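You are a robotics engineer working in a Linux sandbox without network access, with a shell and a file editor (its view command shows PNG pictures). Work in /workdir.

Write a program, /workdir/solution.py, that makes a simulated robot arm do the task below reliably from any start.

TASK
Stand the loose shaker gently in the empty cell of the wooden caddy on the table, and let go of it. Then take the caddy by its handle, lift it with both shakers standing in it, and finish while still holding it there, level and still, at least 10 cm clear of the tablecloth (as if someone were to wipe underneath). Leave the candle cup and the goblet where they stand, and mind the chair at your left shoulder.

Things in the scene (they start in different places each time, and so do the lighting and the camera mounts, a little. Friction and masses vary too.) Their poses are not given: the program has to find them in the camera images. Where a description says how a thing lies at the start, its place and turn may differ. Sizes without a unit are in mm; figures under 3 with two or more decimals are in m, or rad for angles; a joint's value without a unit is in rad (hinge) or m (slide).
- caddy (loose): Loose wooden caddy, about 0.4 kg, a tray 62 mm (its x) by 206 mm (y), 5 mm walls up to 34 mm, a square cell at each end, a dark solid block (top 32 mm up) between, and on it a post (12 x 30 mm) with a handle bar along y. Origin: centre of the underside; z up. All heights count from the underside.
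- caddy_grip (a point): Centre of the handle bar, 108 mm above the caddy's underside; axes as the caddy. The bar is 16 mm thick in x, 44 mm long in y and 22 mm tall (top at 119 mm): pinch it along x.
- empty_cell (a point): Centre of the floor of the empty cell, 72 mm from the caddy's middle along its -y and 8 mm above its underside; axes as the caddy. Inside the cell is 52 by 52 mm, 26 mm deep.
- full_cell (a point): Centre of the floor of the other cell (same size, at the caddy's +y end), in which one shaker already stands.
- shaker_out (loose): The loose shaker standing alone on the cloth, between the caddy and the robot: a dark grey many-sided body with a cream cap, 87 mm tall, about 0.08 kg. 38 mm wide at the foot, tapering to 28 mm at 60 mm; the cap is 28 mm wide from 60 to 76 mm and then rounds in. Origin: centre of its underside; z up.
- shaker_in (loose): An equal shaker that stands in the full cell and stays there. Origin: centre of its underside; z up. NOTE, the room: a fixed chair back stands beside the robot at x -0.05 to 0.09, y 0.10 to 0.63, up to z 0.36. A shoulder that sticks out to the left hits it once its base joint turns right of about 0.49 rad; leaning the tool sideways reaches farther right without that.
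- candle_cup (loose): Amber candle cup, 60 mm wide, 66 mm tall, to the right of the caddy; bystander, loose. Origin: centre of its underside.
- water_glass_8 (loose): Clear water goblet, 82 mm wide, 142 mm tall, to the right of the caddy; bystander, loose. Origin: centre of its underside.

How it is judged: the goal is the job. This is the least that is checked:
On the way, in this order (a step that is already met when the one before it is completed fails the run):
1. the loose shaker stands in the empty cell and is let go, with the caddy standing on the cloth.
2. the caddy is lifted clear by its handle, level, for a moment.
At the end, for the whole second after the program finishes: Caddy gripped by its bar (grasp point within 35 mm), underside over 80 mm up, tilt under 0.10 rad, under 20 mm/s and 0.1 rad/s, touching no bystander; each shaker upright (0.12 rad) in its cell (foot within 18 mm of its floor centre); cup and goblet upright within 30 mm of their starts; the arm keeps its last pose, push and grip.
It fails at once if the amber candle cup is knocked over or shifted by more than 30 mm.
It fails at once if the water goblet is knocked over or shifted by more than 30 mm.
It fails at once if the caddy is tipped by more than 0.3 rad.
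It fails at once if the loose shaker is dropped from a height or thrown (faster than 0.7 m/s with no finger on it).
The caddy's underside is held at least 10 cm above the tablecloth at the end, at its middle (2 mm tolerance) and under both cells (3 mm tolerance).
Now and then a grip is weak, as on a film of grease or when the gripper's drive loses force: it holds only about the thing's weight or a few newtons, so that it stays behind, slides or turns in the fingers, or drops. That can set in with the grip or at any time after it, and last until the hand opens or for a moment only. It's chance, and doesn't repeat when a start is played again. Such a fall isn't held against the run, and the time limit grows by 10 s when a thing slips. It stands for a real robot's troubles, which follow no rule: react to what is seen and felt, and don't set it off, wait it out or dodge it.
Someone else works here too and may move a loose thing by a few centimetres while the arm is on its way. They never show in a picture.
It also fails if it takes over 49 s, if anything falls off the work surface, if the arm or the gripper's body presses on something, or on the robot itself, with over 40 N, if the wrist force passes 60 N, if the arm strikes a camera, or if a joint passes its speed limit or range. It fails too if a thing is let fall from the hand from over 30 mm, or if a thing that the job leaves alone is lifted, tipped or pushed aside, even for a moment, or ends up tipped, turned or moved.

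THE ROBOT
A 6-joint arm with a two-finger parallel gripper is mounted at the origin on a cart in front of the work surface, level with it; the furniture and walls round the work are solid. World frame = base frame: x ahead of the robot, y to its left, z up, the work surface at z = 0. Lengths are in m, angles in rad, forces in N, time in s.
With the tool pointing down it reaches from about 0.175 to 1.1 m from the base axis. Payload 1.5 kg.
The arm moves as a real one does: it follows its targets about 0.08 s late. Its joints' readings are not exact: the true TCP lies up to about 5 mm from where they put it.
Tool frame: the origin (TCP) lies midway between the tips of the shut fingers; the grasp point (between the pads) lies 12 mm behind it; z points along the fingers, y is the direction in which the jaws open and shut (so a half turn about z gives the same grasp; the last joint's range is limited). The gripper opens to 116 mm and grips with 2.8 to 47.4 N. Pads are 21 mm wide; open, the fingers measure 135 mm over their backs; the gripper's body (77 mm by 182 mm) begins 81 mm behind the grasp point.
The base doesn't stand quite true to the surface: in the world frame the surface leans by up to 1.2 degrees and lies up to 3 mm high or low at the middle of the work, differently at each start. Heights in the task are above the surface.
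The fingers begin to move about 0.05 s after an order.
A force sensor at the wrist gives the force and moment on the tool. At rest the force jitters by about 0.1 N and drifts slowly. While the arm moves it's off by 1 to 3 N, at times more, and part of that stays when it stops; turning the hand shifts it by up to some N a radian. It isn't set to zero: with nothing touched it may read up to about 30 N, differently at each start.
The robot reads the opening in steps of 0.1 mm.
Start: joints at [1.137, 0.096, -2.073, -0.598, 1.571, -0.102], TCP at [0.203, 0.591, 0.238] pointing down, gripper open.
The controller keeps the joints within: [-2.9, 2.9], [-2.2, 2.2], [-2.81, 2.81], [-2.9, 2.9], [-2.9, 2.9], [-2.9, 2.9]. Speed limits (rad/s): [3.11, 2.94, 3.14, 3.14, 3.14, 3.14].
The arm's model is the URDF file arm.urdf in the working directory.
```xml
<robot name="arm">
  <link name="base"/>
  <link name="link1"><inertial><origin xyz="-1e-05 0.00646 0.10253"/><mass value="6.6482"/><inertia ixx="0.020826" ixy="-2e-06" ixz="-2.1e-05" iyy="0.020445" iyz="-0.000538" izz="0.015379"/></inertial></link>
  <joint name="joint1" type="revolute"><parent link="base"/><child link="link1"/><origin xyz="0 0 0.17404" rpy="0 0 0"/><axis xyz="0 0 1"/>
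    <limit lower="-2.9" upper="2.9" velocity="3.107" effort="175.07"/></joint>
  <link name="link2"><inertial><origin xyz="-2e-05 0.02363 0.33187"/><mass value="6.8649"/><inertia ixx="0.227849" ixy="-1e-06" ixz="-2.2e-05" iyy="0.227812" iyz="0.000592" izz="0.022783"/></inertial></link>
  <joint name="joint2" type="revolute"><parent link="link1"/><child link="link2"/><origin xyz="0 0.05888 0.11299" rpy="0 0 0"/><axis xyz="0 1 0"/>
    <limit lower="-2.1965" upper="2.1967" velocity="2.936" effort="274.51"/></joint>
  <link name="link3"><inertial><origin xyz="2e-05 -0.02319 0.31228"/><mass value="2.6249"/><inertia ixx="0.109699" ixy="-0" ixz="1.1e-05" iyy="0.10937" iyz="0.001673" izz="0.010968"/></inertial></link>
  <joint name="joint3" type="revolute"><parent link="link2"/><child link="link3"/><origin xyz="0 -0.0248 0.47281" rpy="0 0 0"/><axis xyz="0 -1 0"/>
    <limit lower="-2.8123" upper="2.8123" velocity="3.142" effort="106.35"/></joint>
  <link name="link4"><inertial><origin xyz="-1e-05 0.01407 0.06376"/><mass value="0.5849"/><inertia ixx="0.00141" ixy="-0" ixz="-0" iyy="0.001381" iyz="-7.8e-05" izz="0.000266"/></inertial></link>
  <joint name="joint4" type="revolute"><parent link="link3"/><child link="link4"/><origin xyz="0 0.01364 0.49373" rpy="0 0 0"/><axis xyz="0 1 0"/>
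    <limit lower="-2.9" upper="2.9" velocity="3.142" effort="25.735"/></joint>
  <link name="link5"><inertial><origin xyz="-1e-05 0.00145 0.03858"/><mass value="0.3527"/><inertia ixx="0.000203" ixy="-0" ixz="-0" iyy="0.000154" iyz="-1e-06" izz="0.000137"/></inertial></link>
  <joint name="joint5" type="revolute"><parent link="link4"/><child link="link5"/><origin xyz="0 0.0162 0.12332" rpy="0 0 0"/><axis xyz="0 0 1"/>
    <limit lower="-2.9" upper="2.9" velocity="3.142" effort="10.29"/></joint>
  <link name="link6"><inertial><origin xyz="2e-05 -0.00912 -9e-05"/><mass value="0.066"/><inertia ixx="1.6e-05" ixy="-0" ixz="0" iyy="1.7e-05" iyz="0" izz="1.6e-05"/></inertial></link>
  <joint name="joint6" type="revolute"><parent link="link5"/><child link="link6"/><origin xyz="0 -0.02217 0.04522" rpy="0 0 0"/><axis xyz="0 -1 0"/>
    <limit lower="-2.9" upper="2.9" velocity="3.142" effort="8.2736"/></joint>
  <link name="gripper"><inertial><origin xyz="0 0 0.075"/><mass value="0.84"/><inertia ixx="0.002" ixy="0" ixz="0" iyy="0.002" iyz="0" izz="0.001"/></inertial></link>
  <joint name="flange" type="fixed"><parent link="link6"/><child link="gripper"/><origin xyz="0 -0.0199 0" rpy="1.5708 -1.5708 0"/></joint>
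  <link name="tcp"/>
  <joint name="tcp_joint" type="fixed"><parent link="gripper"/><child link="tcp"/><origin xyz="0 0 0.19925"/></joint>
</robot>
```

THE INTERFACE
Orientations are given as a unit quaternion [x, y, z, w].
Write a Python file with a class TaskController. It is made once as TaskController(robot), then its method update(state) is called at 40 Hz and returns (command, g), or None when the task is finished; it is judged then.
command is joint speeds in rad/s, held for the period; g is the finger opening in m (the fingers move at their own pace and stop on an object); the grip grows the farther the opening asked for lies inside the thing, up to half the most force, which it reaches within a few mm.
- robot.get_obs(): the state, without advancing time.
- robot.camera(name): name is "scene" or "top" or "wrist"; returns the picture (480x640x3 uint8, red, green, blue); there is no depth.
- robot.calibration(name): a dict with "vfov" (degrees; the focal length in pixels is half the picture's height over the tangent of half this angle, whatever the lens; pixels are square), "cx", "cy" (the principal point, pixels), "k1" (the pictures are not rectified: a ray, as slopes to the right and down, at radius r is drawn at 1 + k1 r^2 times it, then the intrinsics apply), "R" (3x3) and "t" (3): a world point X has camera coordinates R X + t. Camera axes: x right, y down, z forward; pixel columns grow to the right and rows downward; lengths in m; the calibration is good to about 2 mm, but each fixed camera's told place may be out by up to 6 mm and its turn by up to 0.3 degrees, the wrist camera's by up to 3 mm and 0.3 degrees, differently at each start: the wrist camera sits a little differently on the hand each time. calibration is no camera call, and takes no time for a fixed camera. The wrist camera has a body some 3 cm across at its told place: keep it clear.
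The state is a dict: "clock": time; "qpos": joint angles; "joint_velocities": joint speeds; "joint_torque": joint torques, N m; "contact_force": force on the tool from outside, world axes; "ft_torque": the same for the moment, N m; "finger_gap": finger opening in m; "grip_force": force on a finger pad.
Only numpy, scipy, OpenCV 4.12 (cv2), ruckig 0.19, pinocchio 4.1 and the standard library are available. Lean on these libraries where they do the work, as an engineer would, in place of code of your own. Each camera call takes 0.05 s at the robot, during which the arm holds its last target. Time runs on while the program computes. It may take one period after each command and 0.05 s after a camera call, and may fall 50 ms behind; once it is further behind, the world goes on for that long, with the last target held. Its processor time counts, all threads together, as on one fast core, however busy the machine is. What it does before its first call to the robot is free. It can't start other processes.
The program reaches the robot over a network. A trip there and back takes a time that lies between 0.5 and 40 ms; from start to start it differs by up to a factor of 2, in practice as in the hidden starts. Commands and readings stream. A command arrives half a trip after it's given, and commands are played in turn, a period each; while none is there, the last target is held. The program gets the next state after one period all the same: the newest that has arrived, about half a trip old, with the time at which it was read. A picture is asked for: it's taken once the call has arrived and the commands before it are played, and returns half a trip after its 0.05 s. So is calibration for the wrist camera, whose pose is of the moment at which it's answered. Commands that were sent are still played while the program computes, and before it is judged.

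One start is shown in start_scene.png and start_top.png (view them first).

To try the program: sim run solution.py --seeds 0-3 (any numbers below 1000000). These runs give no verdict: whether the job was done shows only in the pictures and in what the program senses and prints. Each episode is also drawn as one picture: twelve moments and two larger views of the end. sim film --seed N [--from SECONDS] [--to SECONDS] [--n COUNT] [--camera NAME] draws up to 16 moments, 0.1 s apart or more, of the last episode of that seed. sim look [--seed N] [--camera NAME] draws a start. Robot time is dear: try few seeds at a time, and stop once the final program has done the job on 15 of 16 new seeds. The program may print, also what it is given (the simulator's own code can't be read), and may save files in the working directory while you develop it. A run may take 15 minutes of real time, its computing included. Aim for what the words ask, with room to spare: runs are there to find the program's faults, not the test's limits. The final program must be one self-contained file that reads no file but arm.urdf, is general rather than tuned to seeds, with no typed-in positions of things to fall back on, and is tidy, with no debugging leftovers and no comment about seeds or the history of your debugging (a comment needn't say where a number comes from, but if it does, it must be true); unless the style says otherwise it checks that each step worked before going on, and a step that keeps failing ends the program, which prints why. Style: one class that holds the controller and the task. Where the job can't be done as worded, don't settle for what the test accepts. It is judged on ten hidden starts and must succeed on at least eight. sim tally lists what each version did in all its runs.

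View /workdir/start_scene.png

View /workdir/start_top.png

```bash
cd /workdir; ls -la; cat arm.urdf | head -80; sim --help; nproc; python3 -V
```

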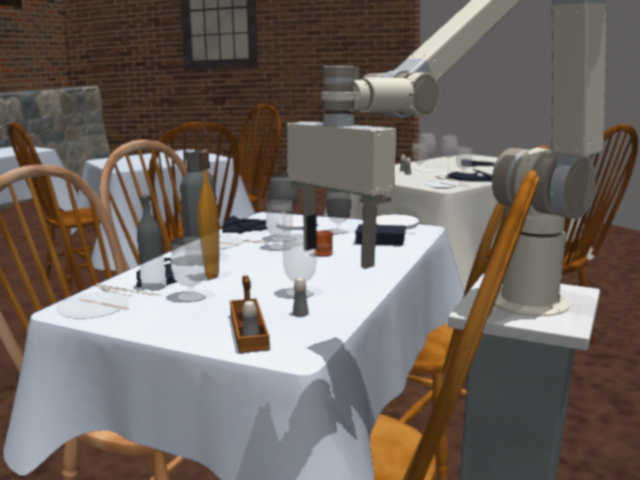

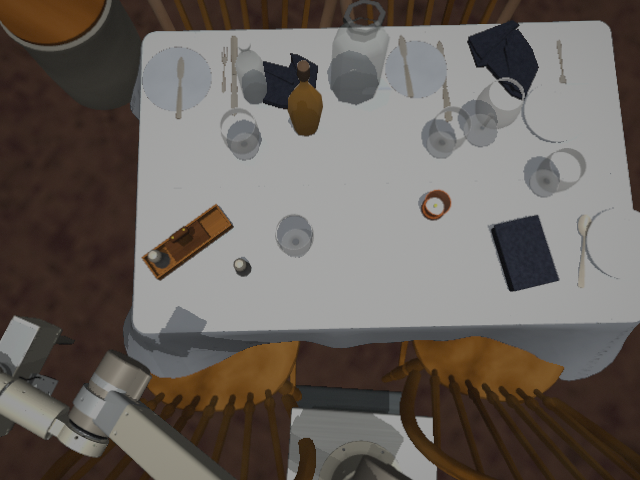

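```text
total 744
drwxr-xr-x  3 agent agent   4096 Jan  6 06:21 .
drwxr-xr-x 23 root  root    4096 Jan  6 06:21 ..
-rw-r--r--  1 agent agent   3054 Jan  1  1970 arm.urdf
drwxr-xr-x  2 agent agent   4096 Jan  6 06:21 pics
-rw-r--r--  1 agent agent 396661 Jan  1  1970 start_scene.png
-rw-r--r--  1 agent agent 345211 Jan  1  1970 start_top.png
<robot name="arm">
  <link name="base"/>
  <link name="link1"><inertial><origin xyz="-1e-05 0.00646 0.10253"/><mass value="6.6482"/><inertia ixx="0.020826" ixy="-2e-06" ixz="-2.1e-05" iyy="0.020445" iyz="-0.000538" izz="0.015379"/></inertial></link>
  <joint name="joint1" type="revolute"><parent link="base"/><child link="link1"/><origin xyz="0 0 0.17404" rpy="0 0 0"/><axis xyz="0 0 1"/>
    <limit lower="-2.9" upper="2.9" velocity="3.107" effort="175.07"/></joint>
  <link name="link2"><inertial><origin xyz="-2e-05 0.02363 0.33187"/><mass value="6.8649"/><inertia ixx="0.227849" ixy="-1e-06" ixz="-2.2e-05" iyy="0.227812" iyz="0.000592" izz="0.022783"/></inertial></link>
  <joint name="joint2" type="revolute"><parent link="link1"/><child link="link2"/><origin xyz="0 0.05888 0.11299" rpy="0 0 0"/><axis xyz="0 1 0"/>
    <limit lower="-2.1965" upper="2.1967" velocity="2.936" effort="274.51"/></joint>
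  <link name="link3"><inertial><origin xyz="2e-05 -0.02319 0.31228"/><mass value="2.6249"/><inertia ixx="0.109699" ixy="-0" ixz="1.1e-05" iyy="0.10937" iyz="0.001673" izz="0.010968"/></inertial></link>
  <joint name="joint3" type="revolute"><parent link="link2"/><child link="link3"/><origin xyz="0 -0.0248 0.47281" rpy="0 0 0"/><axis xyz="0 -1 0"/>
    <limit lower="-2.8123" upper="2.8123" velocity="3.142" effort="106.35"/></joint>
  <link name="link4"><inertial><origin xyz="-1e-05 0.01407 0.06376"/><mass value="0.5849"/><inertia ixx="0.00141" ixy="-0" ixz="-0" iyy="0.001381" iyz="-7.8e-05" izz="0.000266"/></inertial></link>
  <joint name="joint4" type="revolute"><parent link="link3"/><child link="link4"/><origin xyz="0 0.01364 0.49373" rpy="0 0 0"/><axis xyz="0 1 0"/>
    <limit lower="-2.9" upper="2.9" velocity="3.142" effort="25.735"/></joint>
  <link name="link5"><inertial><origin xyz="-1e-05 0.00145 0.03858"/><mass value="0.3527"/><inertia ixx="0.000203" ixy="-0" ixz="-0" iyy="0.000154" iyz="-1e-06" izz="0.000137"/></inertial></link>
  <joint name="joint5" type="revolute"><parent link="link4"/><child link="link5"/><origin xyz="0 0.0162 0.12332" rpy="0 0 0"/><axis xyz="0 0 1"/>
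    <limit lower="-2.9" upper="2.9" velocity="3.142" effort="10.29"/></joint>
  <link name="link6"><inertial><origin xyz="2e-05 -0.00912 -9e-05"/><mass value="0.066"/><inertia ixx="1.6e-05" ixy="-0" ixz="0" iyy="1.7e-05" iyz="0" izz="1.6e-05"/></inertial></link>
  <joint name="joint6" type="revolute"><parent link="link5"/><child link="link6"/><origin xyz="0 -0.02217 0.04522" rpy="0 0 0"/><axis xyz="0 -1 0"/>
    <limit lower="-2.9" upper="2.9" velocity="3.142" effort="8.2736"/></joint>
  <link name="gripper"><inertial><origin xyz="0 0 0.075"/><mass value="0.84"/><inertia ixx="0.002" ixy="0" ixz="0" iyy="0.002" iyz="0" izz="0.001"/></inertial></link>
  <joint name="flange" type="fixed"><parent link="link6"/><child link="gripper"/><origin xyz="0 -0.0199 0" rpy="1.5708 -1.5708 0"/></joint>
  <link name="tcp"/>
  <joint name="tcp_joint" type="fixed"><parent link="gripper"/><child link="tcp"/><origin xyz="0 0 0.19925"/></joint>
</robot>usage: sim [-h] {run,look,film,tally} ...

positional arguments:
  {run,look,film,tally}

options:
  -h, --help            show this help message and exit
4
Python 3.13.15
```

```bash
cd /workdir; for c in run look film tally; do sim $c --help; done; ls pics; for s in 0 1 2 3 4 5; do sim look --seed $s --camera top; done; sim look --seed 0 --camera wrist; ls pics
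```

```text
usage: sim run [-h] [--seeds SEEDS] [--film] program

positional arguments:
  program

options:
  -h, --help     show this help message and exit
  --seeds SEEDS
  --film
usage: sim look [-h] [--seed SEED] [--camera CAMERA]

options:
  -h, --help       show this help message and exit
  --seed SEED
  --camera CAMERA
usage: sim film [-h] [--seed SEED] [--from START] [--to STOP] [--n N]
                [--camera CAMERA]

options:
  -h, --help       show this help message and exit
  --seed SEED
  --from START
  --to STOP
  --n N
  --camera CAMERA
usage: sim tally [-h] [program]

positional arguments:
  program

options:
  -h, --help  show this help message and exit
picture: /workdir/pics/look_1.png
picture: /workdir/pics/look_2.png
picture: /workdir/pics/look_3.png
picture: /workdir/pics/look_4.png
picture: /workdir/pics/look_5.png
picture: /workdir/pics/look_6.png
picture: /workdir/pics/look_7.png
look_1.png
look_2.png
look_3.png
look_4.png
look_5.png
look_6.png
look_7.png
```

```bash
cd /workdir; python3 -c "
import cv2,numpy as np
im=[cv2.imread(f'pics/look_{i}.png') for i in range(1,7)]
print(im[0].shape)
cv2.imwrite('m.png',np.vstack([np.hstack(im[:3]),np.hstack(im[3:])]))"
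```

View /workdir/m.png

View /workdir/pics/look_7.png

```text
(480, 640, 3)
```

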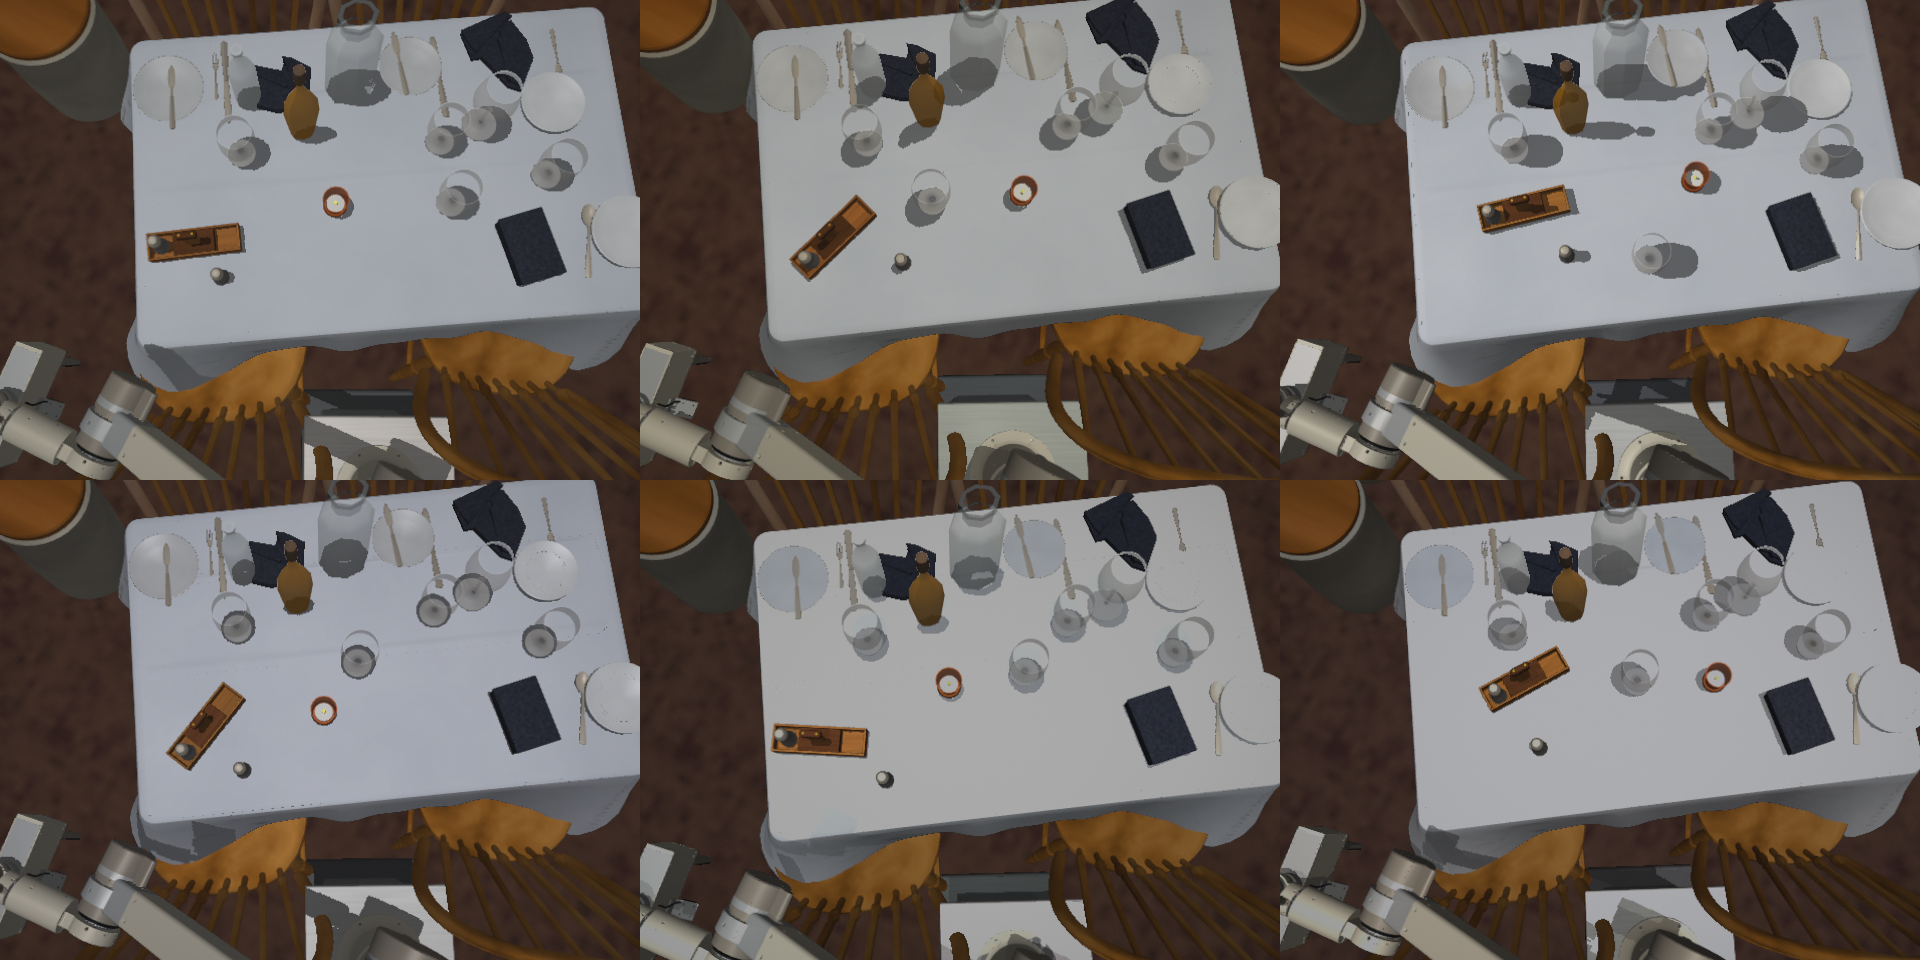

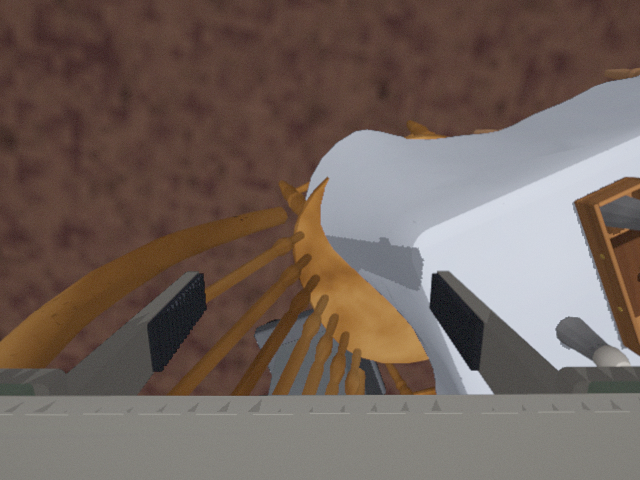

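```bash
cd /workdir; mkdir -p data; cat > probe0.py <<'E'
import numpy as np, pickle, time, os, glob
class TaskController:
    def __init__(s, robot):
        s.r=robot
    def update(s, st):
        d={'st':st}
        for n in ['top','scene','wrist']:
            d[n]=(s.r.camera(n), s.r.calibration(n))
            print(n, d[n][1], s.r.get_obs()['clock'])
        print(st)
        k=len(glob.glob('data/p0_*'))
        pickle.dump(d,open(f'data/p0_{k}.pkl','wb'))
        return None
E
time sim run probe0.py --seeds 0-2; ls data pics
```

```text
seed 0: ran (1.46 s)
  peaks (forces smoothed over 0.04 s; joint_speed as a share of its limit): {'wrist_N': 0.03, 'joint_speed': 0.0}
  printed:
    top {'vfov': 42.76814833936244, 'cx': 317.5596810980435, 'cy': 232.25013684444724, 'k1': 0.04464265702117867, 'R': array([[ 2.57135272e-03, -9.99959216e-01, -8.65764634e-03],
           [-9.81114674e-01, -8.48220191e-04, -1.93425120e-01],
           [ 1.93409888e-01,  8.99150807e-03, -9.81076841e-01]]), 't': array([0.13101854, 0.54781218, 1.30106406])} 0.05
    scene {'vfov': 43.25046056978141, 'cx': 313.9584916343567, 'cy': 244.88687843751154, 'k1': -0.15304813852813445, 'R': array([[-0.8768981 , -0.47978061, -0.02933083],
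           [-0.11149297,  0.26237343, -0.95850378],
           [ 0.46756716, -0.83723996, -0.28356693]]), 't': array([0.49316031, 0.11229756, 1.35263832])} 0.1
    wrist {'vfov': 66.26248126012403, 'cx': 324.3139819368263, 'cy': 236.76284485108977, 'k1': -0.006384833284682941, 'R': array([[ 9.45919962e-01, -3.24399448e-01, -6.51681324e-04],
           [-3.15014914e-01, -9.19031507e-01,  2.36952934e-01],
           [-7.74663168e-02, -2.23933221e-01, -9.71520912e-01]]), 't': array([-0.00480236,  0.57463621,  0.56830812])} 0.1583
    {'clock': 0.0, 'qpos': array([ 1.13749498,  0.09602116, -2.07381619, -0.59747515,  1.57080602,
           -0.10251593]), 'joint_velocities': array([ 0.00165712, -0.00080014, -0.00380726,  0.0002288 , -0.00216914,
            0.00014522]), 'joint_torque': array([-1.93565632e-02, -2.90807308e+01,  2.06945567e+01, -2.38232027e+00,
           -1.51823508e-02,  9.94683604e-03]), 'contact_force': array([  7.74460823,  15.11039352, -25.3242776 ]), 'ft_torque': array([ 0.37513042, -0.46081722, -0.15893891]), 'grip_force': 0.0, 'finger_gap': 0.11597600000000001}
seed 1: ran (1.46 s)
  peaks (forces smoothed over 0.04 s; joint_speed as a share of its limit): {'wrist_N': 0.02, 'joint_speed': 0.0}
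  printed:
    top {'vfov': 42.76814833936244, 'cx': 317.5596810980435, 'cy': 232.25013684444724, 'k1': 0.04464265702117867, 'R': array([[-0.01897299, -0.99980777,  0.0049444 ],
           [-0.98799802,  0.01799019, -0.15341533],
           [ 0.15329689, -0.0077958 , -0.98814943]]), 't': array([0.12498754, 0.51334775, 1.31737131])} 0.05
    scene {'vfov': 43.25046056978141, 'cx': 313.9584916343567, 'cy': 244.88687843751154, 'k1': -0.15304813852813445, 'R': array([[-0.86281017, -0.50541787,  0.01055379],
           [-0.15293913,  0.24107357, -0.95838048],
           [ 0.48183839, -0.82851452, -0.2852989 ]]), 't': array([0.54329067, 0.12709836, 1.35200814])} 0.1
    wrist {'vfov': 66.26248126012403, 'cx': 324.3139819368263, 'cy': 236.76284485108977, 'k1': -0.006384833284682941, 'R': array([[ 9.45922642e-01, -3.24391623e-01, -6.55805027e-04],
           [-3.15006834e-01, -9.19035715e-01,  2.36947354e-01],
           [-7.74664451e-02, -2.23927284e-01, -9.71522270e-01]]), 't': array([-0.00479741,  0.57463537,  0.56830674])} 0.1583
    {'clock': 0.0, 'qpos': array([ 1.13751069,  0.09601489, -2.07383279, -0.59748072,  1.57081315,
           -0.10249633]), 'joint_velocities': array([-0.00071237,  0.00063408, -0.00278191, -0.00069693,  0.0030809 ,
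            0.00305176]), 'joint_torque': array([-3.49258485e-01, -2.83337742e+01,  2.09264550e+01, -2.39460991e+00,
            3.68480662e-03,  2.30750076e-02]), 'contact_force': array([  2.31242053, -14.24457428,  -6.52587417]), 'ft_torque': array([-0.14802974,  0.06094341, -0.16730466]), 'grip_force': 0.0, 'finger_gap': 0.11597600000000001}
seed 2: ran (1.46 s)
  peaks (forces smoothed over 0.04 s; joint_speed as a share of its limit): {'wrist_N': 0.03, 'joint_speed': 0.0}
  printed:
    top {'vfov': 42.76814833936244, 'cx': 317.5596810980435, 'cy': 232.25013684444724, 'k1': 0.04464265702117867, 'R': array([[-0.02890858, -0.99933435, -0.02225186],
           [-0.98088636,  0.03264619, -0.19182329],
           [ 0.19242204,  0.01628121, -0.98117719]]), 't': array([0.13633535, 0.52705494, 1.32419217])} 0.05
    scene {'vfov': 43.25046056978141, 'cx': 313.9584916343567, 'cy': 244.88687843751154, 'k1': -0.15304813852813445, 'R': array([[-0.86666176, -0.49884813, -0.00692443],
           [-0.13967898,  0.25594559, -0.95654673],
           [ 0.47894382, -0.82803527, -0.29149685]]), 't': array([0.5027301 , 0.11978243, 1.34988424])} 0.1
    wrist {'vfov': 66.26248126012403, 'cx': 324.3139819368263, 'cy': 236.76284485108977, 'k1': -0.006384833284682941, 'R': array([[ 9.45919347e-01, -3.24401240e-01, -6.51321120e-04],
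           [-3.15016290e-01, -9.19029591e-01,  2.36958535e-01],
           [-7.74682261e-02, -2.23938486e-01, -9.71519546e-01]]), 't': array([-0.00480275,  0.5746342 ,  0.56830651])} 0.1583
    {'clock': 0.0, 'qpos': array([ 1.13751039,  0.09603114, -2.07382505, -0.59747607,  1.57079864,
           -0.10249026]), 'joint_velocities': array([-0.00097582, -0.00123874,  0.00221739,  0.001844  ,  0.00203899,
           -0.00240051]), 'joint_torque': array([ 5.70359151e-02, -2.10710728e+01,  1.62524558e+01, -2.37911896e+00,
           -1.08005577e-02, -1.79971371e-02]), 'contact_force': array([ -0.57703046,  -5.56011508, -21.68986932]), 'ft_torque': array([ 0.18709994,  0.2966643 , -0.07922562]), 'grip_force': 0.0, 'finger_gap': 0.11597600000000001}
3 run
data:
p0_0.pkl
p0_1.pkl
p0_2.pkl

pics:
look_1.png
look_2.png
look_3.png
look_4.png
look_5.png
look_6.png
look_7.png

real	0m8.345s
user	0m0.067s
sys	0m0.018s
```

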